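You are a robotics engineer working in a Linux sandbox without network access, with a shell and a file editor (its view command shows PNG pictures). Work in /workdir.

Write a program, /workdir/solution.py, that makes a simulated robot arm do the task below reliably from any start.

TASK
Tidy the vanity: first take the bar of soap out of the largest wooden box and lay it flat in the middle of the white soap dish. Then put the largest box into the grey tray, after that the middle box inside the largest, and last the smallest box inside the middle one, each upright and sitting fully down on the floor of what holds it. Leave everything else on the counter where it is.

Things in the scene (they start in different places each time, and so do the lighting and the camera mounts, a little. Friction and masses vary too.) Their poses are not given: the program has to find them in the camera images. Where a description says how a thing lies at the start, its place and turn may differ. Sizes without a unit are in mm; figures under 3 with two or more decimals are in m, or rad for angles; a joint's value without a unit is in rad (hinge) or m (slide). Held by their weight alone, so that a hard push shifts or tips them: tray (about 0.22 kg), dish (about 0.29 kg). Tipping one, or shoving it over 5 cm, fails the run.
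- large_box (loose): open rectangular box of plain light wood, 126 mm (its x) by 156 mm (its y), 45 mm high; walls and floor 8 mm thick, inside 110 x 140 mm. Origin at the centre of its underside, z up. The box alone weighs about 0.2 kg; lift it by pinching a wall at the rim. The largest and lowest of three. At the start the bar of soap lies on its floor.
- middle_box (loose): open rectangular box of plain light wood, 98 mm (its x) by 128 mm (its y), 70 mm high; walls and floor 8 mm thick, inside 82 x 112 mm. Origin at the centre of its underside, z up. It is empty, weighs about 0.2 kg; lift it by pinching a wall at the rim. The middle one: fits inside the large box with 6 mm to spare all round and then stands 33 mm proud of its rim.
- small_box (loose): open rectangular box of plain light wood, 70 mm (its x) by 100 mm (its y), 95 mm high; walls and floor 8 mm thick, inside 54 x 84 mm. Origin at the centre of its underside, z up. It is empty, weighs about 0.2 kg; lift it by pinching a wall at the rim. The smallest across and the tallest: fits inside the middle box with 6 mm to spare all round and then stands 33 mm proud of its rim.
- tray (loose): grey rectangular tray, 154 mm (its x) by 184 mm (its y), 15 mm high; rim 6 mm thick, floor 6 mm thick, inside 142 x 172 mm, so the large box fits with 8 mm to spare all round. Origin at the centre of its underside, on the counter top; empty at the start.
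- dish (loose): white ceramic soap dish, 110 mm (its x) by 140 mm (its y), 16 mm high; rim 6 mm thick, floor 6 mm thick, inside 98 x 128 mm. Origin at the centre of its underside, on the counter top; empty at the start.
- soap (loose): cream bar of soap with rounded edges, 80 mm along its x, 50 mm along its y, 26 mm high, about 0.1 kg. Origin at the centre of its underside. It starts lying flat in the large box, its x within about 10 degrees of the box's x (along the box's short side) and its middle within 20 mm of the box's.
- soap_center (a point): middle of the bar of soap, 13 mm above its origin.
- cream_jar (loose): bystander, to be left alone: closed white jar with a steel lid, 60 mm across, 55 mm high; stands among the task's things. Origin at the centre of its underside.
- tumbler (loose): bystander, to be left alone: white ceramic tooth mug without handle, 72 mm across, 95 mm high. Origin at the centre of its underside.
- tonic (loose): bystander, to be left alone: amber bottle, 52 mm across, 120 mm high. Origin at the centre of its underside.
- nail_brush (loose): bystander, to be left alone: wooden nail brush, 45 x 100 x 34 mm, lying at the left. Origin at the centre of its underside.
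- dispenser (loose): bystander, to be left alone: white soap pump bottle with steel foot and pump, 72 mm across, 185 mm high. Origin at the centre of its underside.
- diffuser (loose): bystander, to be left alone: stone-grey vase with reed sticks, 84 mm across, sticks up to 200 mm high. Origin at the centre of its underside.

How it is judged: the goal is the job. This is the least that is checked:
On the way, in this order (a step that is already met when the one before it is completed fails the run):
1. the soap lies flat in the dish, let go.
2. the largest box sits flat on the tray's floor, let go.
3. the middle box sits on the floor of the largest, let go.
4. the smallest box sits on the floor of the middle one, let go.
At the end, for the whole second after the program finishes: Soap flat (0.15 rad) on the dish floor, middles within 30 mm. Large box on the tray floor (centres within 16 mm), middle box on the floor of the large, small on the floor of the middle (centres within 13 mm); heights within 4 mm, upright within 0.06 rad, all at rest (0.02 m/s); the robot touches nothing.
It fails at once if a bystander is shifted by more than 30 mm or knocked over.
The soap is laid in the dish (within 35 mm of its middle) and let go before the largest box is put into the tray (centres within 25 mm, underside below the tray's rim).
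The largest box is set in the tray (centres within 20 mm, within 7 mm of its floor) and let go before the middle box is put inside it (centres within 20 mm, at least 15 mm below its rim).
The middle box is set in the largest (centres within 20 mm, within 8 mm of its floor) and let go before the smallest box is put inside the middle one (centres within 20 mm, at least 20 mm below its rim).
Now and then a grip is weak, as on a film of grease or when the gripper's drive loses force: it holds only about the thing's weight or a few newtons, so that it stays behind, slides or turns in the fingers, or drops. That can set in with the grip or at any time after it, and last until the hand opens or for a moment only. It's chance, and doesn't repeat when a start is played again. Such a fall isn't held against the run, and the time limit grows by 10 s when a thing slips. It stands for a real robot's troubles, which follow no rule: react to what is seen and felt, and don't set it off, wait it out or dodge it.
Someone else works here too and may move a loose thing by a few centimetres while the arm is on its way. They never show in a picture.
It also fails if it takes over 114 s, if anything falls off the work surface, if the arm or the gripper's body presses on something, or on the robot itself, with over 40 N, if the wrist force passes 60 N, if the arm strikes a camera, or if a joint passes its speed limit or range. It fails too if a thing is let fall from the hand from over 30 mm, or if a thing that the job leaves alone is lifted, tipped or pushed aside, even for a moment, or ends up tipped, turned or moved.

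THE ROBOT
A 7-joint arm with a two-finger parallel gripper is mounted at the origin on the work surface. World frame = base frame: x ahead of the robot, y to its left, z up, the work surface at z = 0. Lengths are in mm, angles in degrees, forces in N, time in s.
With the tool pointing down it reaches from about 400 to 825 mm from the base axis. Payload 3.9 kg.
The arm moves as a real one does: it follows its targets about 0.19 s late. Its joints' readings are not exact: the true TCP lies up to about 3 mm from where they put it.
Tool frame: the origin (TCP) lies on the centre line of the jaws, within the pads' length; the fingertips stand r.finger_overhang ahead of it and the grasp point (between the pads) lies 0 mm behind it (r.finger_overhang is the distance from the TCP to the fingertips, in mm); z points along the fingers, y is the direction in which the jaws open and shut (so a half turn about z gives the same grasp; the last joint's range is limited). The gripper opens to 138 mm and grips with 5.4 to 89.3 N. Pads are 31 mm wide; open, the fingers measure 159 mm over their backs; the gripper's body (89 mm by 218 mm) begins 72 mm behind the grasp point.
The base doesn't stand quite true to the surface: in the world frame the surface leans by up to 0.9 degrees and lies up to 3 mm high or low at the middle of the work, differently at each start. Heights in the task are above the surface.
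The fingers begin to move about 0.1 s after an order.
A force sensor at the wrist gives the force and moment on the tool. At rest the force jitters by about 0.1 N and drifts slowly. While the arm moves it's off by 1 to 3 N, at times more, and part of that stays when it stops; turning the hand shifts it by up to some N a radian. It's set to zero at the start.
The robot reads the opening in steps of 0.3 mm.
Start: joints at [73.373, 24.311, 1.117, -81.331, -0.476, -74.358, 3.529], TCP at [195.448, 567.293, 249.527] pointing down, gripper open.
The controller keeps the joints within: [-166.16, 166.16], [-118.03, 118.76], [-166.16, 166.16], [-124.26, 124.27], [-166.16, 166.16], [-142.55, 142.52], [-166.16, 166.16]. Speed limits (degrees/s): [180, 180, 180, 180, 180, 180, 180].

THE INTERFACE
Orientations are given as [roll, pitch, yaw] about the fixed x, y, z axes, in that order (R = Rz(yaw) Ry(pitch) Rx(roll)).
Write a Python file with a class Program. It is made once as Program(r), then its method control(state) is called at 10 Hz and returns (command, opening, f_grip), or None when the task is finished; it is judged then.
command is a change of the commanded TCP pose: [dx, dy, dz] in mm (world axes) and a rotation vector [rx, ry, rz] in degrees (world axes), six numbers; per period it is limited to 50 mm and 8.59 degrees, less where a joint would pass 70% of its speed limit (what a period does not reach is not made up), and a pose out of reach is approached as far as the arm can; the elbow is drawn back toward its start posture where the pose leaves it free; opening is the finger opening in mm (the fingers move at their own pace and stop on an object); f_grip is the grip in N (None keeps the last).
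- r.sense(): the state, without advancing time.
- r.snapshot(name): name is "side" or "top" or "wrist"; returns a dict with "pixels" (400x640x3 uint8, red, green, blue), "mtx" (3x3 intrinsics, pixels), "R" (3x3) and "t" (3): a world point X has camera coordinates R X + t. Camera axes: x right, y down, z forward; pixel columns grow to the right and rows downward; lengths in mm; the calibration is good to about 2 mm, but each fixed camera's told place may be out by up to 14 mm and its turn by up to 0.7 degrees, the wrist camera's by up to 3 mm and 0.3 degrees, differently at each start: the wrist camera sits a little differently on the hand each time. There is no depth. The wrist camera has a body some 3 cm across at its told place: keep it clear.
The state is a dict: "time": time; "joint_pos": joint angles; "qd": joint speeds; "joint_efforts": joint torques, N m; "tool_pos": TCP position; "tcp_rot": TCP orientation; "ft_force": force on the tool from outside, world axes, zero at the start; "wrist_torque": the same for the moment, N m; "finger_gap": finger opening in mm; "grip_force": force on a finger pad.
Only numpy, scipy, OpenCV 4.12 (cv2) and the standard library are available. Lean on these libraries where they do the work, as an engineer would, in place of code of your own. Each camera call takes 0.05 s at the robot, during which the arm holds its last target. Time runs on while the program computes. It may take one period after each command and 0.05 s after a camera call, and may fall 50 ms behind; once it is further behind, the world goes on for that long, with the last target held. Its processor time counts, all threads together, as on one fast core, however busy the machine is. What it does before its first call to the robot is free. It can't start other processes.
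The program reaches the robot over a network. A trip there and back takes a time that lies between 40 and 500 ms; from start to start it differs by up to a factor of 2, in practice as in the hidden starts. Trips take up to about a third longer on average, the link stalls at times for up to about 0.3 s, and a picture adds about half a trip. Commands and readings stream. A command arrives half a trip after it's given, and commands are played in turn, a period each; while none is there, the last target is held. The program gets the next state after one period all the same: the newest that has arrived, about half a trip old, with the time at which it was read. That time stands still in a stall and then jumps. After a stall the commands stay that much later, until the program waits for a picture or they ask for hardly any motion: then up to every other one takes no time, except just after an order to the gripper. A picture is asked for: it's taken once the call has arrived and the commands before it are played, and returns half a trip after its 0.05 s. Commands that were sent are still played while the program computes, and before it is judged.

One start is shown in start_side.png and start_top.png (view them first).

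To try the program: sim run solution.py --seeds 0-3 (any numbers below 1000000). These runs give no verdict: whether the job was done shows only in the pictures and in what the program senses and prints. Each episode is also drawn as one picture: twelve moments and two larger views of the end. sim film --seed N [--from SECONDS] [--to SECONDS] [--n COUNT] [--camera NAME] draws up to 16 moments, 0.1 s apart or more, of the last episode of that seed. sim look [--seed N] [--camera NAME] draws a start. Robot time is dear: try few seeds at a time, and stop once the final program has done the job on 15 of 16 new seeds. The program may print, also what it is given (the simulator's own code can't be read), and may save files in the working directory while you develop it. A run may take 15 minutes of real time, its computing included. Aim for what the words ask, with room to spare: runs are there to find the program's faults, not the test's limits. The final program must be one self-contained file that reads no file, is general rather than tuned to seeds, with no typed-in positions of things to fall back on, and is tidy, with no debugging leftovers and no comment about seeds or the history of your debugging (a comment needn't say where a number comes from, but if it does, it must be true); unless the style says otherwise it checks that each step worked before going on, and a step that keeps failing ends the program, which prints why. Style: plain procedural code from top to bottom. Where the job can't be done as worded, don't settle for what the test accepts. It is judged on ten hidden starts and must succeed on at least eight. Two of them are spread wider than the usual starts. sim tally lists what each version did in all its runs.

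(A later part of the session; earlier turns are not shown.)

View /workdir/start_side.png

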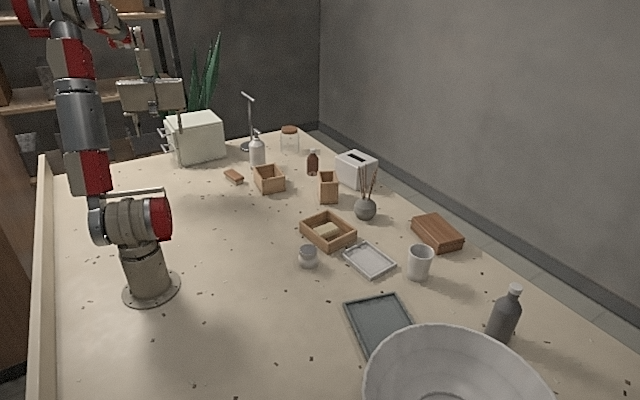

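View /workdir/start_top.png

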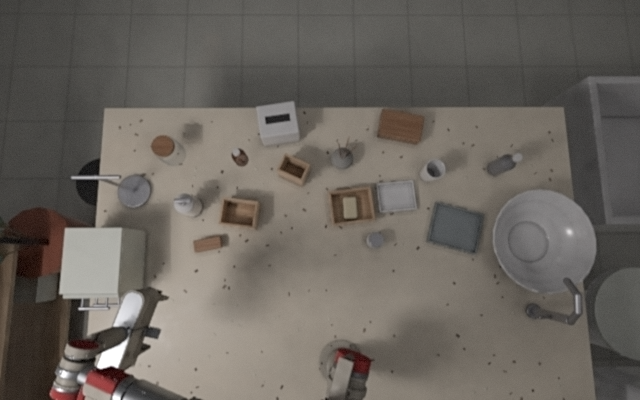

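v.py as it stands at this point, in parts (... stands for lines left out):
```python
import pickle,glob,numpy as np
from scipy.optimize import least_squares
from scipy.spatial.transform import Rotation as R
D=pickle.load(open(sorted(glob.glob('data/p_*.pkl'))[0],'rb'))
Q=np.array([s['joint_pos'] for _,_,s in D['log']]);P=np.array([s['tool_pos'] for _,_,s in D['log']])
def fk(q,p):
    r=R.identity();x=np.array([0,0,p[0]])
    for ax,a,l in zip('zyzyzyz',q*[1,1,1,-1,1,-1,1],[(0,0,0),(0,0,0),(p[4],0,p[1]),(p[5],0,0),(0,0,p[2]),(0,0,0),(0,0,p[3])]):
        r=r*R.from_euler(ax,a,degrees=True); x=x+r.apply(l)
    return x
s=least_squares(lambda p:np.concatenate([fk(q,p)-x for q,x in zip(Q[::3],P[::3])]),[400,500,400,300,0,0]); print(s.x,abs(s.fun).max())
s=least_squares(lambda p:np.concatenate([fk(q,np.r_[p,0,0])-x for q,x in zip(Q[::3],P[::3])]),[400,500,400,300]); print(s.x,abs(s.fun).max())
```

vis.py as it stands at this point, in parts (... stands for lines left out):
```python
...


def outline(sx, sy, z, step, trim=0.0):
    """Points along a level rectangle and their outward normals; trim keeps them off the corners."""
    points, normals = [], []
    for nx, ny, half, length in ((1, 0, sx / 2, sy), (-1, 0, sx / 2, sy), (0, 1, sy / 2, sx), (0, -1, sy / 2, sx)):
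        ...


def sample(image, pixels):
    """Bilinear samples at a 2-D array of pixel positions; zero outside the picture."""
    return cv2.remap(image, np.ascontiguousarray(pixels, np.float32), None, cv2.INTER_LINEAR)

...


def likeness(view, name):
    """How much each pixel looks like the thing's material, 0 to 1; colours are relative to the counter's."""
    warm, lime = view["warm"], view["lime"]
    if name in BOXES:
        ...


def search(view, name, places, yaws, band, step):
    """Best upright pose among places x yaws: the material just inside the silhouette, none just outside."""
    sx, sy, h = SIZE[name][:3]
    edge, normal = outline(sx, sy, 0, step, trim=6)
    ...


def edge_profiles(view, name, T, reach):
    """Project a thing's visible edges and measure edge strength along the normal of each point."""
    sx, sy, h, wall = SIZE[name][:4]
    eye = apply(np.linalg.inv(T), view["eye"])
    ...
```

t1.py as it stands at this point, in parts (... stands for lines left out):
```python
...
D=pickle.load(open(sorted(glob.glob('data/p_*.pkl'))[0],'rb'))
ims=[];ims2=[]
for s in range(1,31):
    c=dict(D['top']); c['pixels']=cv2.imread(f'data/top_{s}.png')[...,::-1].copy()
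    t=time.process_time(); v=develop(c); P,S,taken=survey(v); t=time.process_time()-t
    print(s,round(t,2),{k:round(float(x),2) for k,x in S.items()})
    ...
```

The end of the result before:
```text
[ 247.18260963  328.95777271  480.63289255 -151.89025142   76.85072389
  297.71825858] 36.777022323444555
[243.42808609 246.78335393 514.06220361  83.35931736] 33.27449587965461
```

```bash
cd /workdir; sed -i 's/(p\[4\],0,p\[1\]),(p\[5\],0,0),(0,0,p\[2\]),(0,0,0),(0,0,p\[3\])/(p[4],p[6],p[1]),(p[5],0,0),(0,p[7],p[2]),(0,0,0),(p[8],p[9],p[3])/; s/\[400,500,400,300,0,0\]/[400,500,400,300,0,0,0,0,0,0]/; $d' v.py; python3 v.py
```

```text
[482.96199594 484.15976542 401.80452294 576.37986403   4.52731009
 -13.71929933 -25.137583    -5.89682325   1.84010514  -1.5987872 ] 9.514955948880015
```

```bash
cd /workdir; cat > dev.py <<'E'
"""Tidy the vanity: soap into the dish, then the three wooden boxes nested in the tray.

The top camera gives a rough map of the counter. Before each grasp and each insertion the wrist
camera fits the known shapes to the edges it sees. Grasps and paths are chosen for clearance, and
things are set down by touch. Poses are 4x4 matrices; lengths are in mm, angles in degrees.
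Functions that move the robot are generators, which yield one command per period.
"""
from types import SimpleNamespace

import cv2
import numpy as np
from scipy import ndimage
from scipy.spatial.transform import Rotation
import pickle, time  #DBG
np.set_printoptions(precision=1, suppress=True, linewidth=200)  #DBG

cv2.setNumThreads(1)

SIZE = {  # x, y, height, wall, floor
    "tray": (154, 184, 15, 6, 6),
    "dish": (110, 140, 16, 6, 6),
    "large": (126, 156, 45, 8, 8),
    "middle": (98, 128, 70, 8, 8),
    "small": (70, 100, 95, 8, 8),
    "soap": (80, 50, 26, 0, 0),
}
BOXES = ("large", "middle", "small")
JOB = (("soap", "dish"), ("large", "tray"), ("middle", "large"), ("small", "middle"))
ATTEMPTS = 4                     # per step of the job

START = (195.448, 567.293, 249.527, 180.0, 0.0, 71.0)   # the tool's commanded pose at the start
REACH = (405, 805)               # radii at which the tool comfortably points down
WRIST_TURN = 155                 # usable turn of the hand, either way from facing outward
BODY = ((-45, -109, -230), (45, 109, -72))              # gripper body, tool frame
CAMERA = ((50, 3, -190), (94, 47, -144))                # wrist camera, tool frame
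SPEED, TURN_SPEED = 330.0, 75.0  # per second
PERIOD = 0.1
HOVER = 150                      # tool height at which the fingers clear all task things
TALL = 200                       # height taken for a bystander that is not known to be low
PINCH = 11                       # how far below its rim a wall is pinched
VOTES = np.mgrid[-4:4:11j, -4:4:11j, -4:4:5j, 0:1, 0:1, -1.2:1.2:3j].reshape(6, -1).T


class Setback(Exception):
    """One attempt at a step went wrong; the step may be tried again."""


# ---------------------------------------------------------------- geometry

def pose(xyz=(0, 0, 0), roll=0.0, pitch=0.0, yaw=0.0):
    T = np.eye(4)
    T[:3, :3] = Rotation.from_euler("xyz", [roll, pitch, yaw], degrees=True).as_matrix()
    T[:3, 3] = xyz
    return T


def shifted(T, offset):
    T = T.copy()
    T[:3, 3] += offset
    return T


def at_height(T, z):
    return shifted(T, (0, 0, z - T[2, 3]))


def nudged(T, x, height):
    """T moved by x[:3] and turned by x[3:] about the point at that height, in its own axes."""
    D = np.eye(4)
    D[:3, :3] = Rotation.from_rotvec(x[3:], degrees=True).as_matrix()
    D[:3, 3] = x[:3] + (0, 0, height) - D[:3, 2] * height
    return T @ D


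def apply(T, points):
    return points @ T[:3, :3].T + T[:3, 3]


def inv(T):
    return np.linalg.inv(T)


def yaw_of(T):
    return np.degrees(np.arctan2(T[1, 0], T[0, 0]))


def tilt_of(T):
    return np.degrees(np.arccos(min(abs(T[2, 2]), 1)))


def upright(T):
    return pose(T[:3, 3], yaw=yaw_of(T))


def apart(A, B):
    return np.hypot(*(A[:2, 3] - B[:2, 3]))


def wrap(angle, period=360.0):
    return (angle + period / 2) % period - period / 2


def corners(lo, hi):
    return np.array([(x, y, z) for x in (lo[0], hi[0]) for y in (lo[1], hi[1]) for z in (lo[2], hi[2])], float)


def hull(name, T, grow=0.0):
    sx, sy, h = SIZE[name][:3]
    return apply(T, corners(np.array([-sx / 2, -sy / 2, 0]) - grow, np.array([sx / 2, sy / 2, h]) + grow))


def outline(sx, sy, z, step, trim=0.0):
    """Points along a level rectangle and their outward normals; trim keeps them off the corners."""
    points, normals = [], []
    for nx, ny, half, length in ((1, 0, sx / 2, sy), (-1, 0, sx / 2, sy), (0, 1, sy / 2, sx), (0, -1, sy / 2, sx)):
        s = np.linspace(-length / 2 + trim, length / 2 - trim, int(length / step) + 1)
        points.append(np.c_[nx * half + ny * s, ny * half + nx * s, np.full(len(s), z)])
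        normals.append(np.tile([nx, ny, 0.0], (len(s), 1)))
    return np.vstack(points), np.vstack(normals)


def grid_about(centre, radius, step):
    s = np.arange(-round(radius / step), round(radius / step) + 1) * step
    x, y = (a.ravel() for a in np.meshgrid(s, s))
    return (np.c_[x, y, np.zeros(x.size)] + centre)[np.hypot(x, y) <= radius + step / 2]


# ---------------------------------------------------------------- pictures

def develop(shot):
    """Turn a snapshot into brightness and two log colour ratios, which shadows hardly change."""
    rgb = cv2.GaussianBlur(shot["pixels"].astype(np.float32), (0, 0), 0.7)
    red, green, blue = cv2.split(cv2.log(rgb + 4))
    grey = cv2.transform(rgb, np.ones((1, 3)))
    return {"light": 2 * np.sqrt(grey / np.median(grey[:280:8, ::8])),
            "pixels": shot["pixels"],  #DBG
            "warm": red - blue, "lime": green - (red + blue) / 2,
            "open": np.pad(np.ones(np.subtract(grey.shape, 4), np.float32), 2),
            "P": shot["mtx"] @ np.c_[shot["R"], shot["t"]], "eye": -shot["R"].T @ shot["t"]}


def project(view, points):
    h = points @ view["P"][:, :3].T + view["P"][:, 3]
    return h[..., :2] / np.maximum(h[..., 2:], 1.0)


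def unproject(view, pixels, z):
    rays = np.c_[pixels, np.ones(len(pixels))] @ np.linalg.inv(view["P"][:, :3]).T
    return view["eye"] + rays * ((z - view["eye"][2]) / rays[:, 2:])


def sample(image, pixels):
    """Bilinear samples at a 2-D array of pixel positions; zero outside the picture."""
    return cv2.remap(image, np.ascontiguousarray(pixels, np.float32), None, cv2.INTER_LINEAR)


def paint(image, view, points, value):
    outer = cv2.convexHull(np.clip(project(view, points), -5000, 5000).round().astype(np.int32))
    cv2.fillConvexPoly(image, outer, value)


def disc(size):
    return cv2.getStructuringElement(cv2.MORPH_ELLIPSE, (size, size))


def blobs(mask, size):
    """Outlines of the patches of a mask that are at least size pixels thick."""
    mask = cv2.morphologyEx(mask.astype(np.uint8), cv2.MORPH_OPEN, disc(size))
    return [c[:, 0] for c in cv2.findContours(mask, cv2.RETR_EXTERNAL, cv2.CHAIN_APPROX_NONE)[0]]


def rectangle(view, contour, z):
    """Pose (x along its length), length and width of the least rectangle round a contour at height z."""
    centre, (a, b), angle = cv2.minAreaRect(unproject(view, contour, z)[:, :2].astype(np.float32))
    return pose((*centre, z), yaw=wrap(angle + 90 * (a < b), 180)), max(a, b), min(a, b)


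def likeness(view, name):
    """How much each pixel looks like the thing's material, 0 to 1; colours are relative to the counter's."""
    warm, lime = view["warm"], view["lime"]
    if name in BOXES:
        return np.clip((warm - 0.07) / 0.11, 0, 1) * np.clip((lime + 0.04) / 0.02, 0, 1)
    if name == "soap":
        return np.clip((lime - 0.008) / 0.02, 0, 1) * np.clip((0.26 - warm) / 0.08, 0, 1)
    return np.clip((-warm - 0.015) / (0.09 if name == "tray" else 0.05), 0, 1)


def search(view, name, places, yaws, band, step):
    """Best upright pose among places x yaws: the material just inside the silhouette, none just outside."""
    sx, sy, h = SIZE[name][:3]
    edge, normal = outline(sx, sy, 0, step, trim=6)
    rings = np.vstack([edge + side * band * normal + (0, 0, z) for side in (-1, 1) for z in (0, h)])
    both = cv2.merge([likeness(view, name), view["open"]])
    M = view["P"][:, :3]
    centres = (places @ M.T + view["P"][:, 3]).astype(np.float32)
    best = (-1.0, None)
    for yaw in yaws:
        offsets = (apply(pose(yaw=yaw), rings) @ M.T).astype(np.float32)
        u, v, w = (centres[:, None, k] + offsets[:, k] for k in range(3))
        seen = cv2.remap(both, u / w, v / w, cv2.INTER_LINEAR).reshape(len(places), 4, -1, 2)
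        like, unhidden = seen[..., 0], seen[..., 1]
        fall = np.minimum(like[:, 0], like[:, 1]) - np.minimum(like[:, 2], like[:, 3])
        score = ((fall - 0.25) * unhidden[:, 0] * unhidden[:, 1] * unhidden[:, 2] * unhidden[:, 3]).mean(axis=1) / 0.75
        k = score.argmax()
        if score[k] > best[0]:
            best = (score[k], pose(places[k], yaw=yaw))
    return best


def edge_profiles(view, name, T, reach):
    """Project a thing's visible edges and measure edge strength along the normal of each point."""
    sx, sy, h, wall = SIZE[name][:4]
    eye = apply(inv(T), view["eye"])
    rim, out = outline(sx, sy, h, 4, trim=5)
    inner, inner_out = outline(sx - 2 * wall, sy - 2 * wall, h, 4, trim=4)
    side_width = ((eye - rim) * out).sum(axis=1) * h / (eye[2] - h)
    foot = (side_width > 3) & view.get("feet", True)
    points = np.vstack([rim, inner, rim[foot] - (0, 0, h)])
    normals = np.vstack([out, -inner_out, out[foot]])
    silhouette = np.r_[side_width < 1, np.zeros(len(inner), bool), np.ones(foot.sum(), bool)]

    at = project(view, apply(T, points))
    along = project(view, apply(T, points + np.cross(normals, (0, 0, 1)))) - at
    along /= np.linalg.norm(along, axis=1, keepdims=True)
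    across = along[:, ::-1] * (1, -1)
    across *= np.sign(((project(view, apply(T, points + normals)) - at) * across).sum(axis=1))[:, None]
    lines = at[:, None] + np.arange(-reach - 1.5, reach + 1.6, 0.5)[:, None] * across[:, None]
    unhidden = sample(view["open"], lines)[:, 3:-3] > 0.99
    keep = unhidden[:, 2 * reach - 4] & unhidden[:, 2 * reach + 4]
    light, warm = (sum(sample(view[key], lines + k * along[:, None]) for k in (-3, -1.5, 0, 1.5, 3)) / 5
                   for key in ("light", "warm"))
    fall = light[:, 2:-4] - light[:, 4:-2]
    fall = np.where((fall > 0) | silhouette[:, None], abs(fall), -0.5 * fall)   # a rim is mostly the brighter side
    warm = np.clip(warm, 0, 0.22) if name in BOXES else np.clip(-2 * warm, -0.05, 0.4)
    tint = np.maximum(warm[:, :-6] - warm[:, 6:], 0) * silhouette[:, None] * unhidden
    edge = (np.sqrt(fall / 0.1 + 0.04) - 0.2) * unhidden
    edge = np.where(silhouette[:, None], edge * (0.6 + 4 * tint) + 4 * tint, edge)
    return points[keep], at[keep], across[keep], edge[keep], 8 * tint[keep]


def refine(view, name, T, sigma, by_colour=True):
    """Fit a thing's pose to the edges in a picture; sigma is how far it may be from T.

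    Colour edges draw it near, a vote of all edges picks among parallel lines, and least squares finish.
    Returns the pose and the share of its unhidden edge points that lie on an edge."""
    h = SIZE[name][2]
    prior = 1 / np.array(sigma, float) ** 2
    x = np.zeros(6)
    for stage, reach in [("tint", 10), ("tint", 5)] * by_colour + [("vote", 14), ("edge", 2), ("edge", 2)]:
        points, at, across, edge, tint = edge_profiles(view, name, nudged(T, x, h), reach)
        if len(points) < 30:
            return T, 0.0
        J = np.column_stack([((project(view, apply(nudged(T, x + 0.1 * e, h), points)) - at) * across).sum(axis=1) / 0.1
                             for e in np.eye(6)])
        rows = np.arange(len(points))
        if stage == "vote":
            edge = ndimage.gaussian_filter1d(edge, 1.2, axis=1)
            k = (2 * (VOTES @ J.T + reach)).round().astype(int).clip(0, edge.shape[1] - 1)
            x = x + VOTES[(edge[rows, k].sum(axis=1) - 2 * (x + VOTES) ** 2 @ prior).argmax()]
            continue
        strength = tint if stage == "tint" else edge
        s = np.arange(-reach, reach + 0.1, 0.5)
        k = (strength * np.exp(-0.5 * (s / reach) ** 2)).argmax(axis=1).clip(1, len(s) - 2)
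        a, b, c = strength[rows, k - 1], strength[rows, k], strength[rows, k + 1]
        found = (b > 0.2) & (b >= 0.95 * np.maximum(a, c))
        offset = s[k] + np.clip(0.25 * (a - c) / np.minimum(a - 2 * b + c, -1e-6), -0.5, 0.5)
        dx = np.zeros(6)
        for scale in (reach, reach / 2, reach / 2):
            w = 0.3 * found * np.minimum(b, 1) / (1 + ((J @ dx - offset) / scale) ** 2) ** 2
            dx = np.linalg.solve((J.T * w) @ J + np.diag(prior), (J.T * w) @ offset - prior * x)
        x = x + dx
    on_edge = found & (abs(J @ dx - offset) < 1.2)
    view.setdefault("dbg", []).append((name, nudged(T, x, h), at, (at + offset[:, None] * across)[found], on_edge[found]))  #DBG
    return nudged(T, x, h), on_edge.mean()


def find_soap(view, z):
    """Pose of a bar of soap that lies flat at height z in full view, or None."""
    for contour in blobs(likeness(view, "soap") * view["open"] > 0.5, 9):
        T, length, width = rectangle(view, contour, z + 17)
        view.setdefault("dbg", []).append(("soap", T, contour, np.zeros((0, 2)), []))  #DBG
        if length > 40: print("      soap blob", T[:3, 3], round(yaw_of(T), 1), round(length, 1), round(width, 1))  #DBG
        if 68 < length < 94 and 42 < width < 62:
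            return at_height(T, z)
    return None


def survey(view):
    """Rough poses of tray, dish and boxes in the top camera's picture, and the bystanders' footprints."""
    for key in ("warm", "lime"):
        coarse = view[key][4::8, 4::8]
        counter = np.median(sample(view[key], project(view, grid_about((550, 0, 0), 330, 15))[None]))
        local = ndimage.median_filter(np.where(abs(coarse - counter) < 0.07, coarse, counter), 11)
        view[key] = view[key] - cv2.resize(local, view[key].shape[::-1])
    floor = grid_about((0, 0, 0), REACH[1] + 40, 10)
    floor = floor[(floor[:, 0] > 150) & (np.hypot(floor[:, 0], floor[:, 1]) > REACH[0] - 80)]
    scale = view["P"][2, 3] / np.linalg.norm(np.cross(view["P"][0, :3], view["P"][2, :3]))   # mm per pixel
    poses = {}
    for name in ("tray", "dish") + BOXES:
        sx, _, h = SIZE[name][:3]
        like = cv2.pyrDown(likeness(view, name) * view["open"])
        near, far = (cv2.GaussianBlur(like, (0, 0), k * sx / scale / 2) for k in (0.3, 0.7))
        peak = sample(near - far, project(view, floor + (0, 0, h / 2))[None] / 2)[0]
        _, T = search(view, name, floor[np.argsort(-peak)[:450]], np.arange(-90, 90, 10), 10, 25)
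        score, poses[name] = search(view, name, grid_about(T[:3, 3], 9, 3), yaw_of(T) + np.arange(-10, 11, 2), 7, 12)
        view.setdefault("scores", {})[name] = round(float(score), 2)  #DBG
        if score < 0.25:
            raise Setback(f"the top camera does not show the {name}")
        paint(view["open"], view, hull(name, poses[name], 5), 0)
    return poses, bystanders(view, np.mean([np.hypot(*T[:2, 3]) for T in poses.values()]))


def bystanders(view, work_radius):
    """Points (x, y, height) of whatever else stands on the counter; only brush and jar are known to be low."""
    free = cv2.erode(view["open"], disc(3)) > 0
    warm = view["warm"] - cv2.GaussianBlur(np.clip(view["warm"], -0.03, 0.03), (0, 0), 12)
    reddish = (view["lime"] < -0.018) & (warm > 0.08)
    height = np.zeros(warm.shape, np.float32)
    for top, colour, lengths, widths in ((34, reddish, (70, 120), (25, 62)), (55, warm < -0.055, (45, 82), (42, 82))):
        fitting = []
        for contour in blobs(colour & free, 5):
            T, length, width = rectangle(view, contour, top)
            if lengths[0] < length < lengths[1] and widths[0] < width < widths[1]:
                fitting.append((np.hypot(*T[:2, 3]), contour))
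        radius, contour = min(fitting, key=lambda f: f[0], default=(np.inf, None))
        if top == 55 and radius < work_radius + 100 or top == 34 and radius < REACH[1]:
            cv2.drawContours(height, [contour], 0, top, -1)
    height = cv2.dilate(height, disc(3))
    free &= cv2.dilate(height, disc(7)) == 0

    light = cv2.medianBlur(view["light"], 5)
    around = cv2.resize(cv2.medianBlur((light[2::4, 2::4] * 80).astype(np.uint8), 17), light.shape[::-1]) / 80
    coloured = cv2.morphologyEx((((warm < -0.025) | reddish) & free).astype(np.uint8), cv2.MORPH_OPEN, disc(3))
    stands_out = (abs(light - around) > 0.13) | (abs(warm) > 0.04)
    mask = (stands_out & free & (cv2.dilate(coloured, disc(15)) > 0)).astype(np.uint8)
    for contour in blobs(cv2.morphologyEx(mask, cv2.MORPH_CLOSE, disc(5)), 5):
        if cv2.contourArea(contour) > 70:
            cv2.drawContours(height, [contour], 0, TALL, -1)

    x, y = np.meshgrid(np.arange(246, 1000, 6.0), np.arange(-750, 750, 6.0))
    cells = np.dstack([x, y, np.zeros_like(x)])
    foot, waist = (cv2.remap(height, project(view, cells + (0, 0, z)).astype(np.float32), None, cv2.INTER_NEAREST)
                   for z in (15, 45))
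    tops = np.minimum(foot, waist)
    cells[..., 2] = tops
    return cells[(tops > cv2.erode(tops, disc(3))) | (tops > 0) & (x % 30 == 0) & (y % 30 == 0)]


# ---------------------------------------------------------------- the map

def counter_height(w, T):
    """Height of the slightly leaning counter under T, from the things seen standing on it."""
    seen = np.array(list(w.ground.values())).reshape(-1, 3)
    A = np.vstack([np.c_[np.ones(len(seen)), seen[:, 0] - 550, seen[:, 1]] / 1.5, np.diag([1 / 4, 100, 100])])
    plane = np.linalg.lstsq(A, np.r_[seen[:, 2] / 1.5, 0, 0, 0], rcond=None)[0]
    return plane @ (1, T[0, 3] - 550, T[1, 3])


def rest_height(w, name):
    """Height of a thing's underside when it sits down on the counter or in what holds it."""
    if name in w.inside:
        return w.poses[w.inside[name]][2, 3] + SIZE[w.inside[name]][4]
    return counter_height(w, w.poses[name])


def record(w, name, T):
    """Note where a thing is; what it holds moves with it."""
    if name in w.poses:
        for other in [n for n, holder in w.inside.items() if holder == name and n in w.poses]:
            record(w, other, upright(T) @ inv(upright(w.poses[name])) @ w.poses[other])
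    w.poses[name] = T


def obstacles(w, without=()):
    """Points (x, y, height) of all that stands on the counter."""
    points = [w.others]
    for name, T in w.poses.items():
        if name not in without:
            sx, sy, h, wall = SIZE[name][:4]
            points += [apply(T, outline(sx - k, sy - k, h, 12)[0]) for k in {0, 2 * wall}]
    return np.vstack(points)


def locate(w, view, name, radius=50, turn=24):
    """Find a tray, dish or box in a wrist picture, near where it was last; note its pose if it is there."""
    T = w.poses[name]
    holder = w.inside.get(name)
    if holder in BOXES:
        if not locate(w, view, holder, radius, turn):
            return False
        score, T = 1, w.poses[name]
        T, share = refine(view | {"feet": False}, name, T, (3, 3, 1.5, 0.5, 0.5, 2), by_colour=False)
    else:
        view = view | {"open": view["open"].copy(), "dbg": view.setdefault("dbg", [])}
        for other, U in w.poses.items():
            if w.inside.get(other) == name and other in BOXES:
                paint(view["open"], view, hull(other, U, 1), 0)
            elif other in BOXES and other != name and name not in (w.inside.get(other), w.inside.get(w.inside.get(other))) and other != w.held and other != holder:
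                pass
        z = rest_height(w, name)
        step = max(6, radius / 14)
        _, T = search(view, name, grid_about((*T[:2, 3], z), radius, step),
                      yaw_of(T) + np.arange(-turn, turn + 1, 6), step, 16)
        score, T = search(view, name, grid_about(T[:3, 3], 6, 2), yaw_of(T) + np.arange(-4, 5, 1), 3, 10)
        T, share = refine(view, name, T, (6, 6, 3 if w.ground else 6, 0.7, 0.7, 4))
    print(f"      {name}: score {score:.2f} share {share:.2f}", T[:3, 3], f"yaw {yaw_of(T):.1f} tilt {tilt_of(T):.1f} moved", T[:3, 3] - w.poses[name][:3, 3], f"{wrap(yaw_of(T) - yaw_of(w.poses[name]), 180):.1f}")  #DBG
    if score < 0.12 or share < 0.55:
        return False
    if score > 0.55 and holder is None:
        w.ground[name] = T[:3, 3]
    record(w, name, T)
    return True


def in_sight(view, name, T):
    """Share of a thing's rim that a picture would show."""
    rim = apply(T, outline(*SIZE[name][:3], 15)[0])
    return sample(view["open"], project(view, rim)[None]).mean()


def refresh(w, view, without):
    """Update the free-standing things that happen to be in view."""
    for name in ("tray", "dish") + BOXES:
        if name not in without and name not in w.inside and name not in w.inside.values():
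            if in_sight(view, name, w.poses[name]) > 0.7:
                locate(w, view, name, turn=12)


# ---------------------------------------------------------------- planning

def finger_bounds(opening):
    return [((-16, min(s * opening / 2, s * (opening / 2 + 11)), -72), (16, max(s * opening / 2, s * (opening / 2 + 11)), 11))
            for s in (-1, 1)]


def wrist_turn(T):
    """Turn of the hand from facing away from the base, which the last joint has to supply."""
    return wrap(yaw_of(T) - np.degrees(np.arctan2(T[1, 3], T[0, 3])))


def awkwardness(T):
    """Cost of a tool pose near the limits of the arm."""
    radius = np.hypot(*T[:2, 3])
    too_near = REACH[0] + 20 - 0.3 * max(T[2, 3] - 30, 0) - radius
    return (max(too_near, radius - REACH[1] + 20, 0) / 10) ** 2 + (max(abs(wrist_turn(T)) - WRIST_TURN + 10, 0) / 3) ** 2


def crowding(T, opening, points):
    """Cost of a tool pose for how near the hand comes to the things whose tops are given as points."""
    points = points[np.hypot(*(points[:, :2] - T[:2, 3]).T) < 230]
    columns = np.vstack([np.minimum(points, (np.inf, np.inf, z)) for z in (T[2, 3], T[2, 3] + 70, T[2, 3] + 120, np.inf)])
    local = apply(inv(T), columns)
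    cost = 0.0
    for (lo, hi), room in [(BODY, 30), (CAMERA, 30)] + [(finger, 12) for finger in finger_bounds(opening)]:
        beyond = np.maximum(lo - local, local - hi)
        distance = (np.linalg.norm(np.maximum(beyond, 0), axis=1) + np.minimum(beyond.max(axis=1), 0)).min(initial=room)
        cost += 10 * (1 - distance / room) ** 3
    return cost


def grasps(name):
    """Ways to hold a thing: tool pose in its frame, finger opening and a cost."""
    sx, sy, h, wall = SIZE[name][:4]
    if name == "soap":
        return [(pose((along, 0, 19 + abs(lean) / 7), 0, lean, 0) @ pose(roll=180, yaw=yaw), 68, abs(lean) / 10 + abs(along) / 20)
                for yaw in (0, 180) for lean in (0, -15, 15, -30, 30) for along in (0, -14, 14)]
    # The box hangs on the side away from the wrist camera, which then sees past it.
    return [(pose(yaw=side) @ pose(((sy if side % 180 else sx) / 2 - wall / 2, along, h - PINCH), roll=180, yaw=90),
             28, (1.0 if side % 180 else 0.0) + abs(along) / 15)
            for side in (0, 90, 180, 270) for along in ((0,) if name == "small" else (0, -18, 18))]


def seats(w, name, target):
    """Poses in which a thing sits in the middle of its target, each with a cost."""
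    turns = {0: 1.0, 90: 0.0, 180: 1.0, 270: 0.0} if name == "soap" else {0: 0.0, 180: 0.0}
    return [(upright(w.poses[target]) @ pose((0, 0, SIZE[target][4]), yaw=turn), cost) for turn, cost in turns.items()]


def turning(A, B):
    return abs(wrist_turn(A) - wrist_turn(B)) / 100


def choose_seat(w, name, target, grasp, start, points):
    """The cheapest seat for a thing held with that grasp: (cost, pose of the thing)."""
    opening = 62 if name == "soap" else 20
    options = []
    for seat, cost in seats(w, name, target):
        tool = seat @ grasp
        options.append((cost + awkwardness(tool) + crowding(tool, opening, points) + turning(start, tool), seat))
    return min(options, key=lambda o: o[0])


def choose_grasp(w, name, target):
    """The grasp that leaves most room, both where the thing is and where it goes: (tool pose, opening)."""
    T = w.poses[name] if tilt_of(w.poses[name]) > 3 else upright(w.poses[name])
    here, there = obstacles(w, (name,)), obstacles(w, (name, target, w.inside.get(target), "tray"))
    options = []
    for grasp, opening, cost in grasps(name):
        tool = T @ grasp
        options.append((cost + awkwardness(tool) + crowding(tool, opening, here) + 1.5 * turning(w.tool, tool), grasp, opening))
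    best = (np.inf,)
    for cost, grasp, opening in sorted(options, key=lambda o: o[0]):
        if cost < best[0]:
            total = cost + choose_seat(w, name, target, grasp, T @ grasp, there)[0]
            best = min(best, (total, T @ grasp, opening), key=lambda o: o[0])
    print(f"      grasp cost {best[0]:.1f}", coordinates(best[1]), f"crowding {crowding(best[1], best[2], here):.1f} awk {awkwardness(best[1]):.1f}")  #DBG
    return best[1:]


def coordinates(T):
    """x, y, z, roll, pitch and yaw of a tool pose, with angles that can be interpolated."""
    roll, pitch, _ = Rotation.from_matrix(T[:3, :3]).as_euler("xyz", degrees=True)
    return np.r_[T[:3, 3], roll % 360, pitch, np.degrees(np.arctan2(T[1, 3], T[0, 3])) + wrist_turn(T)]


def route(w, goal):
    """Waypoints to a tool pose: up, across by the lowest and clearest of a fan of curves, and down."""
    a, b = coordinates(w.tool), coordinates(goal)
    parts = [corners(*BODY), corners(*CAMERA), corners(finger_bounds(w.opening or 50)[0][0], finger_bounds(w.opening or 50)[1][1])]
    if w.held:
        parts.append(hull(w.held, w.in_hand))
    solids = []
    for part in parts:
        level = np.vstack([apply(pose(roll=c[3], pitch=c[4]), part) for c in (a, b)])
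        solids.append((level.min(axis=0), level.max(axis=0)))
    points = obstacles(w, (w.held,))
    length = np.hypot(*(b - a)[:2])
    s = np.linspace(0, 1, 3 + int(max(length / 30, abs(b[5] - a[5]) / 12)))[:, None]
    sideways = np.r_[(b - a)[1::-1] * (1, -1), 0, 0, 0, 0] / max(length, 1)
    best = (np.inf,)
    for bulge in (0, -45, 45, -90, 90, -140, 140) if length > 120 else (0,):
        path = a + s * (b - a) + 4 * s * (1 - s) * bulge * sideways
        radius = np.hypot(path[:, 0], path[:, 1])
        near = points[(abs(points[:, None, :2] - path[::2, :2]).max(axis=2) < 210).any(axis=1)]
        dx, dy = near[:, 0] - path[:, :1], near[:, 1] - path[:, 1:2]
        cos, sin = np.cos(np.radians(path[:, 5:])), np.sin(np.radians(path[:, 5:]))
        x, y = cos * dx + sin * dy, cos * dy - sin * dx
        needed = np.full(len(path), -solids[-1][0][2] + 25)
        for lo, hi in solids:
            under = (x > lo[0] - 22) & (x < hi[0] + 22) & (y > lo[1] - 22) & (y < hi[1] + 22)
            needed = np.maximum(needed, (under * (near[:, 2] + 20 - lo[2])).max(axis=1, initial=0))
        path[:, 2] = max(needed.max(), min(a[2], b[2]))
        strain = max(min(REACH[0] + 10, radius[0], radius[-1]) - radius.min(), radius.max() - max(REACH[1] - 30, radius[0], radius[-1]), 0)
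        cost = path[0, 2] + needed.mean() * bool(w.held) + 0.3 * np.hypot(*np.diff(path[:, :2], axis=0).T).sum() + 10 * strain
        best = min(best, (cost, path), key=lambda o: o[0])
    path = best[1]
    path[:, 2] = np.maximum(path[:, 2], a[2] + s[:, 0] * (b[2] - a[2]))
    return [*path, b]


# ---------------------------------------------------------------- motion

def send(w, T):
    turn = Rotation.from_matrix(T[:3, :3] @ w.tool[:3, :3].T).as_rotvec(degrees=True)
    command = np.r_[T[:3, 3] - w.tool[:3, 3], turn]
    w.tool = T
    w.log.append((T[:3, 3], w.opening, w.grip, w.state))  #DBG
    w.state = yield command, w.opening, w.grip


def wait(w, periods):
    for _ in range(periods):
        yield from send(w, w.tool)


def check_grip(w):
    if w.held and w.state["finger_gap"] < (40 if w.held == "soap" else 4):
        raise Setback(f"the {w.held} slipped out of the fingers")


def follow(w, waypoints, speed=SPEED, max_force=15.0, corner=5):
    """Move through waypoints (coordinates), smoothed so that the arm does not ring; stop at a collision."""
    path = np.array([coordinates(w.tool), *waypoints])
    steps = np.diff(path, axis=0)
    bearing = np.diff(np.degrees(np.arctan2(path[:, 1], path[:, 0])))
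    times = np.r_[0, np.cumsum(np.max([np.linalg.norm(steps[:, :3], axis=1) / speed,
                                       np.linalg.norm(steps[:, 3:], axis=1) / TURN_SPEED,
                                       abs(steps[:, 5] - bearing) / 105, np.full(len(steps), 1e-6)], axis=0))]
    ticks = np.linspace(0, times[-1], int(np.ceil(times[-1] / PERIOD)) + 1)
    moves = np.diff([np.interp(ticks, times, column) for column in path.T], axis=1)
    shaper = np.convolve(np.ones(4) / 4, np.ones(corner) / corner)
    force = np.array(w.state["ft_force"])
    for c in path[0] + np.cumsum([np.convolve(m, shaper) for m in moves], axis=1).T:
        yield from send(w, pose(c[:3], *c[3:]))
        check_grip(w)
        if np.linalg.norm(w.state["ft_force"] - force) > max_force:
            raise Setback("the hand met something on its way")


def move(w, T, speed=SPEED, max_force=15.0):
    yield from follow(w, [coordinates(T)], speed, max_force, corner=2)


def travel(w, T):
    yield from follow(w, route(w, T))


def look(w, settle=3):
    """Take a wrist picture, with the pixels that the gripper covers marked as hidden."""
    yield from wait(w, settle)
    shot = w.robot.snapshot("wrist")
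    w.state = w.robot.sense()
    view = develop(shot)
    camera = np.vstack([np.c_[shot["R"], shot["t"]], (0, 0, 0, 1)])
    view["tool"] = tool = inv(camera) @ w.mount
    gap = w.state["finger_gap"]
    paint(view["open"], view, apply(tool, corners((-40, -115, -120), (15, 115, -65))), 0)
    for side in (-1, 1):
        tip = corners((-13, side * (gap / 2 - 3), 13), (13, side * (gap / 2 + 9), 13))
        root = corners((-18, side * (gap / 2 - 3), -70), (18, side * (gap / 2 + 16), -10))
        paint(view["open"], view, apply(tool, np.vstack([tip, root])), 0)
    for key in w.counter:
        view[key] -= w.counter[key]
    print(f"    look {len(w.views)} t={w.state['time']:.1f}", coordinates(w.tool), "err", tool[:3, 3] - w.tool[:3, 3], f"{wrap(yaw_of(tool) - yaw_of(w.tool)):.2f} gap {gap:.1f} grip {w.state['grip_force']:.0f}", w.state["ft_force"])  #DBG
    w.views.append(view); view["dbg"] = []; view["shot"] = shot; view["poses"] = dict(w.poses)  #DBG
    return view


# ---------------------------------------------------------------- the steps of the job

def hover_over(w, name, tool):
    """A level tool pose near a grasp from which the wrist camera sees the thing well."""
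    z = max(HOVER, w.poses[name][2, 3] + SIZE[name][2] + 75)
    return pose((*tool[:2, 3], z), roll=180, yaw=yaw_of(tool)) @ pose((-25, 0, 0))


def spot(w, view, name, wide=False):
    """Update a thing's pose from a wrist picture; False if it is not there."""
    if name != "soap":
        return locate(w, view, name, *((130, 90) if wide else ()))
    holder = w.inside.get("soap")
    if holder and not locate(w, view, holder):
        return False
    T = find_soap(view, rest_height(w, "soap"))
    if T is not None:
        record(w, "soap", T)
    return T is not None


def pick(w, name, target):
    """Look at a thing from above until it is where expected, then grasp and lift it."""
    tool, w.opening = choose_grasp(w, name, target)
    for _ in range(4):
        yield from travel(w, hover_over(w, name, tool))
        view = yield from look(w)
        if not spot(w, view, name):
            raise Setback(f"the {name} is not where it was")
        refresh(w, view, (name,))
        planned = tool
        tool, w.opening = choose_grasp(w, name, target)
        if apart(tool, planned) < 35 and abs(wrap(yaw_of(tool) - yaw_of(planned))) < 20:
            break
    else:
        raise Setback(f"the {name} does not stay in one place")
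    rim = w.poses[w.inside.get(name, name)][2, 3] + SIZE[w.inside.get(name, name)][2]
    yield from move(w, at_height(tool, max(w.tool[2, 3] - 25, rim + 45)))
    yield from follow(w, [coordinates(shifted(tool, (0, 0, 30)))], 200, corner=1)
    yield from move(w, tool, 80, max_force=10)
    yield from wait(w, 1)
    w.opening, w.grip = 0, 40 if name == "soap" else 60
    width = SIZE[name][3] or SIZE[name][1]
    for _ in range(25):
        yield from wait(w, 1)
        if w.state["grip_force"] > 2 and w.state["finger_gap"] < width + 3:
            break
    if abs(w.state["finger_gap"] - width) > 4:
        raise Setback(f"the fingers did not close on the {name}")
    w.held, w.in_hand = name, inv(tool) @ w.poses[name]
    w.inside.pop(name, None)


def check_hold(w, view):
    """Measure how the held thing sits in the hand, and hide it in the picture."""
    check_grip(w)
    name = w.held
    if name != "soap":
        T, share = refine(view, name, view["tool"] @ w.in_hand, (4, 4, 3, 3, 3, 2))
        in_hand = inv(view["tool"]) @ T
        D = inv(w.in_hand) @ in_hand
        print(f"      held {name}: share {share:.2f}", D[:3, 3], Rotation.from_matrix(D[:3, :3]).as_rotvec(degrees=True), "in hand", in_hand[:3, 3], f"tilt {tilt_of(T):.1f}")  #DBG
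        if share < 0.5:
            raise Setback(f"the {name} has turned in the fingers")
        w.in_hand = in_hand
    paint(view["open"], view, hull(name, view["tool"] @ w.in_hand, 2), 0)


def carry(w, name, target):
    """Bring the held thing to just above its seat, lined up by the wrist camera; returns the tool pose there."""
    rim = SIZE[target][2] - SIZE[target][4]
    points = obstacles(w, (name, target, w.inside.get(target), "tray"))
    seat = choose_seat(w, name, target, inv(w.in_hand), w.tool, points)[1]
    aside = pose((-50, 0, 0)) if name == "soap" else pose((-20, -45, 0))

    def tool_at(seat):
        nearest = min((s for s, _ in seats(w, name, target)), key=lambda s: abs(wrap(yaw_of(s) - yaw_of(seat))))
        return nearest @ inv(w.in_hand)

    viewpoint = shifted(tool_at(seat), (0, 0, rim + 35))
    viewpoint[:2, 3] = (pose(viewpoint[:3, 3], roll=180, yaw=yaw_of(viewpoint)) @ aside)[:2, 3]
    lift = max(route(w, viewpoint)[0][2], w.tool[2, 3] + 50)
    yield from move(w, at_height(w.tool, lift), 200)
    check_hold(w, (yield from look(w, settle=0)))
    yield from follow(w, route(w, viewpoint)[:-1])
    for _ in range(4):
        view = yield from look(w)
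        check_hold(w, view)
        if not locate(w, view, target):
            raise Setback(f"the {target} is not where it was")
        tool = tool_at(seat)
        if apart(tool, w.tool) < 4 and w.tool[2, 3] < tool[2, 3] + rim + 25:
            return tool
        yield from follow(w, [coordinates(at_height(tool, w.tool[2, 3])), coordinates(shifted(tool, (0, 0, rim + 16)))], 200, corner=3)
    raise Setback(f"the {name} could not be lined up with the {target}")


def touch_down(w, depth, speed=8.0):
    """Creep down by at most depth until the held thing is felt to land; returns whether it did."""
    forces, start = [], w.tool
    for k in range(int(depth / speed / PERIOD) + 6):
        yield from send(w, shifted(start, (0, 0, -min(depth, (k + 1) * speed * PERIOD))))
        check_grip(w)
        forces.append(w.state["ft_force"][2])
        print(f"        z {w.tool[2, 3]:.1f} {w.state['tool_pos'][2]:.1f}", w.state["ft_force"], w.state["wrist_torque"] * 100)  #DBG
        if forces[-1] - np.median(forces[:4]) > 4:
            yield from send(w, at_height(w.tool, max(w.state["tool_pos"][2], w.tool[2, 3])))
            return True
    return False


def let_go(w):
    """Open a little and rise clear of the thing."""
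    name, w.held = w.held, None
    w.opening = 62 if name == "soap" else 20
    for _ in range(15):
        yield from wait(w, 1)
        if w.state["finger_gap"] > w.opening - 8:
            break
    above = shifted(w.tool, (0, 0, 60))
    yield from follow(w, [coordinates(above), coordinates(hover_over(w, name, w.tool))], 250, max_force=50, corner=2)


def place(w, name, target, tool):
    """Lower the held thing into its target, feel it land, and let go."""
    if apart(tool, w.tool) > 1:
        yield from send(w, at_height(tool, w.tool[2, 3]))
    w.grip = 25
    yield from move(w, shifted(tool, (0, 0, 5)), 70, max_force=10)
    if not (yield from touch_down(w, 14)):
        raise Setback(f"the {name} did not reach the floor of the {target}")
    print(f"      landed {w.tool[2, 3] - tool[2, 3]:.1f} from expected")  #DBG
    record(w, name, w.tool @ w.in_hand)
    w.inside[name] = target
    yield from let_go(w)


def seated(w, view, name, target):
    """Whether a picture shows the thing down on the floor of its target, near the middle."""
    if not spot(w, view, name):
        return False
    T = w.poses[name]
    print(f"      seated {name}:", (inv(upright(w.poses[target])) @ T)[:3, 3], f"yaw {wrap(yaw_of(T) - yaw_of(w.poses[target]), 180):.1f}")  #DBG
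    return apart(T, w.poses[target]) < 12 and tilt_of(T) < 3 and abs(T[2, 3] - rest_height(w, name)) < 5


def get_bearings(w):
    """Map the counter with the top camera, then shift the map to agree with the wrist camera."""
    top = develop(w.robot.snapshot("top"))
    w.poses, w.others = survey(top)
    w.views.append(top); top["others"] = w.others; top["poses"] = dict(w.poses); print(top["scores"])  #DBG
    w.poses["soap"] = upright(w.poses["large"]) @ pose((0, 0, SIZE["large"][4]))
    shot = w.robot.snapshot("wrist")
    state = w.robot.sense()
    w.mount = np.vstack([np.c_[shot["R"], shot["t"]], (0, 0, 0, 1)]) @ pose(state["tool_pos"], *state["tcp_rot"])
    first = develop(shot)
    w.counter = {key: np.median(first[key][:280:4, ::4]) for key in ("warm", "lime")}

    tool, w.opening = choose_grasp(w, "soap", "dish")
    yield from follow(w, [coordinates(at_height(hover_over(w, "soap", tool), TALL + 40))])
    view = yield from look(w)
    rough = dict(w.poses)
    if not locate(w, view, "large", radius=70):
        raise Setback("the wrist camera does not show the large box")
    refresh(w, view, ("large",))
    seen = [name for name in rough if w.poses[name] is not rough[name]]
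    shift = np.median([w.poses[name][:3, 3] - rough[name][:3, 3] for name in seen], axis=0) * (1, 1, 0)
    w.others = w.others + shift
    for name in set(rough) - set(seen):
        w.poses[name] = shifted(rough[name], shift)
    w.inside["soap"] = "large"
    spot(w, view, "soap")


def tidy(w):
    try:
        yield from get_bearings(w)
        for name, target in JOB:
            print(f"  {name} t={w.state['time']:.1f}")  #DBG
            yield from pick(w, name, target)
            tool = yield from carry(w, name, target)
            yield from place(w, name, target, tool)
            view = yield from look(w, settle=2)
            if not seated(w, view, name, target):
                raise Setback(f"the {name} does not sit in the {target}")
            refresh(w, view, (name,))
        print("done")
    except Setback as reason:
        print(f"giving up: {reason}")
    dump(w)  #DBG


def dump(w):  #DBG
    keep = ("pixels", "open", "dbg", "shot", "poses", "others", "P", "tool")  #DBG
    views = [{k: (v[k].astype(np.uint8) if k == "open" else v[k]) for k in keep if k in v} for v in w.views]  #DBG
    tag = "%d_%d" % (time.time() % 1e6, abs(w.views[0]["P"][0, 3]) % 1000)  #DBG
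    pickle.dump({"views": views, "log": w.log, "counter": w.counter}, open(f"/workdir/data/r_{tag}.pkl", "wb"))  #DBG
    print("saved", tag)  #DBG


class Program:
    def __init__(self, r):
        self.w = SimpleNamespace(
            log=[], views=[],  #DBG
            robot=r, state=None, tool=pose(START[:3], *START[3:]), opening=138, grip=40,
            mount=None, counter={}, poses={}, others=None, inside={}, ground={}, held=None, in_hand=None)
        self.steps = None

    def control(self, state):
        try:
            if self.steps is None:
                self.w.state = state
                self.steps = tidy(self.w)
                return next(self.steps)
            return self.steps.send(state)
        except StopIteration:
            return None
E
cat > t1.py <<'E'
from dev import *
import pickle,glob,time,sys
D=pickle.load(open(sorted(glob.glob('data/p_*.pkl'))[0],'rb'))
ims=[]
s0=int(sys.argv[1])
for s in range(s0,s0+30):
    c=dict(D['top']); c['pixels']=cv2.imread(f'data/top_{s}.png')[...,::-1].copy()
    t=time.process_time(); v=develop(c); P,taken=survey(v); t=time.process_time()-t
    print(s,round(t,2),v['scores'],len(taken))
    im=c['pixels'][...,::-1].copy()
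    for n,T in P.items():
        sx,sy,h=SIZE[n][:3]
        q=project(v,apply(T,np.array([[-sx/2,-sy/2,h],[sx/2,-sy/2,h],[sx/2,sy/2,h],[-sx/2,sy/2,h]])))
        cv2.polylines(im,[(q*16).astype(np.int32)],True,dict(tray=(255,0,0),dish=(255,255,0),large=(0,0,255),middle=(0,255,0),small=(255,0,255))[n],1,8,4)
    q=project(v,taken*(1,1,0)).astype(int); ok=(q[:,0]>0)&(q[:,0]<640)&(q[:,1]>0)&(q[:,1]<400)
    for (a,b),z in zip(q[ok],taken[ok,2]): im[b,a]=(0,0,255) if z>100 else (0,255,0) if z>50 else (255,0,0)
    ims.append(im[95:300,150:530])
cv2.imwrite('m.png',np.vstack([np.hstack(ims[i:i+5]) for i in range(0,30,5)]))
E
OMP_NUM_THREADS=1 python3 t1.py 1
```

View /workdir/m.png

```text
1 0.11 {'tray': 0.77, 'dish': 0.93, 'large': 0.76, 'middle': 0.73, 'small': 0.82} 1091
2 0.1 {'tray': 0.82, 'dish': 0.85, 'large': 0.86, 'middle': 0.94, 'small': 0.85} 960
3 0.09 {'tray': 0.77, 'dish': 0.83, 'large': 0.7, 'middle': 0.79, 'small': 0.73} 1041
4 0.1 {'tray': 0.78, 'dish': 0.93, 'large': 0.9, 'middle': 0.92, 'small': 0.87} 804
5 0.09 {'tray': 0.79, 'dish': 0.88, 'large': 0.68, 'middle': 0.76, 'small': 0.55} 848
6 0.1 {'tray': 0.71, 'dish': 0.87, 'large': 0.64, 'middle': 0.62, 'small': 0.57} 1022
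7 0.1 {'tray': 0.78, 'dish': 0.92, 'large': 0.85, 'middle': 0.72, 'small': 0.92} 1048
8 0.1 {'tray': 0.74, 'dish': 0.89, 'large': 0.66, 'middle': 0.53, 'small': 0.56} 1094
9 0.09 {'tray': 0.75, 'dish': 0.91, 'large': 0.78, 'middle': 0.8, 'small': 0.83} 1100
10 0.1 {'tray': 0.73, 'dish': 0.91, 'large': 0.67, 'middle': 0.68, 'small': 0.72} 1065
11 0.1 {'tray': 0.79, 'dish': 0.85, 'large': 0.82, 'middle': 0.69, 'small': 0.83} 1021
12 0.09 {'tray': 0.74, 'dish': 0.7, 'large': 0.68, 'middle': 0.85, 'small': 0.68} 1119
13 0.1 {'tray': 0.8, 'dish': 0.87, 'large': 0.7, 'middle': 0.64, 'small': 0.62} 837
14 0.1 {'tray': 0.79, 'dish': 0.75, 'large': 0.76, 'middle': 0.79, 'small': 0.44} 1079
15 0.1 {'tray': 0.67, 'dish': 0.81, 'large': 0.57, 'middle': 0.45, 'small': 0.66} 762
16 0.1 {'tray': 0.59, 'dish': 0.87, 'large': 0.79, 'middle': 0.75, 'small': 0.87} 1105
17 0.11 {'tray': 0.78, 'dish': 0.8, 'large': 0.6, 'middle': 0.54, 'small': 0.42} 1142
18 0.14 {'tray': 0.79, 'dish': 0.79, 'large': 0.86, 'middle': 0.75, 'small': 0.89} 1043
19 0.13 {'tray': 0.75, 'dish': 0.74, 'large': 0.63, 'middle': 0.78, 'small': 0.82} 1117
20 0.13 {'tray': 0.55, 'dish': 0.84, 'large': 0.8, 'middle': 0.72, 'small': 0.72} 1075
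21 0.11 {'tray': 0.77, 'dish': 0.86, 'large': 0.59, 'middle': 0.68, 'small': 0.42} 980
22 0.11 {'tray': 0.63, 'dish': 0.87, 'large': 0.6, 'middle': 0.73, 'small': 0.68} 1048
23 0.09 {'tray': 0.72, 'dish': 0.89, 'large': 0.7, 'middle': 0.74, 'small': 0.84} 1078
24 0.09 {'tray': 0.71, 'dish': 0.85, 'large': 0.76, 'middle': 0.71, 'small': 0.66} 1061
25 0.1 {'tray': 0.79, 'dish': 0.61, 'large': 0.54, 'middle': 0.62, 'small': 0.6} 1034
26 0.1 {'tray': 0.68, 'dish': 0.88, 'large': 0.68, 'middle': 0.57, 'small': 0.71} 747
27 0.1 {'tray': 0.76, 'dish': 0.82, 'large': 0.84, 'middle': 0.9, 'small': 0.78} 1087
28 0.1 {'tray': 0.79, 'dish': 0.88, 'large': 0.7, 'middle': 0.65, 'small': 0.6} 1105
29 0.1 {'tray': 0.78, 'dish': 0.9, 'large': 0.71, 'middle': 0.76, 'small': 0.6} 1035
30 0.1 {'tray': 0.75, 'dish': 0.7, 'large': 0.76, 'middle': 0.69, 'small': 0.72} 1109
```

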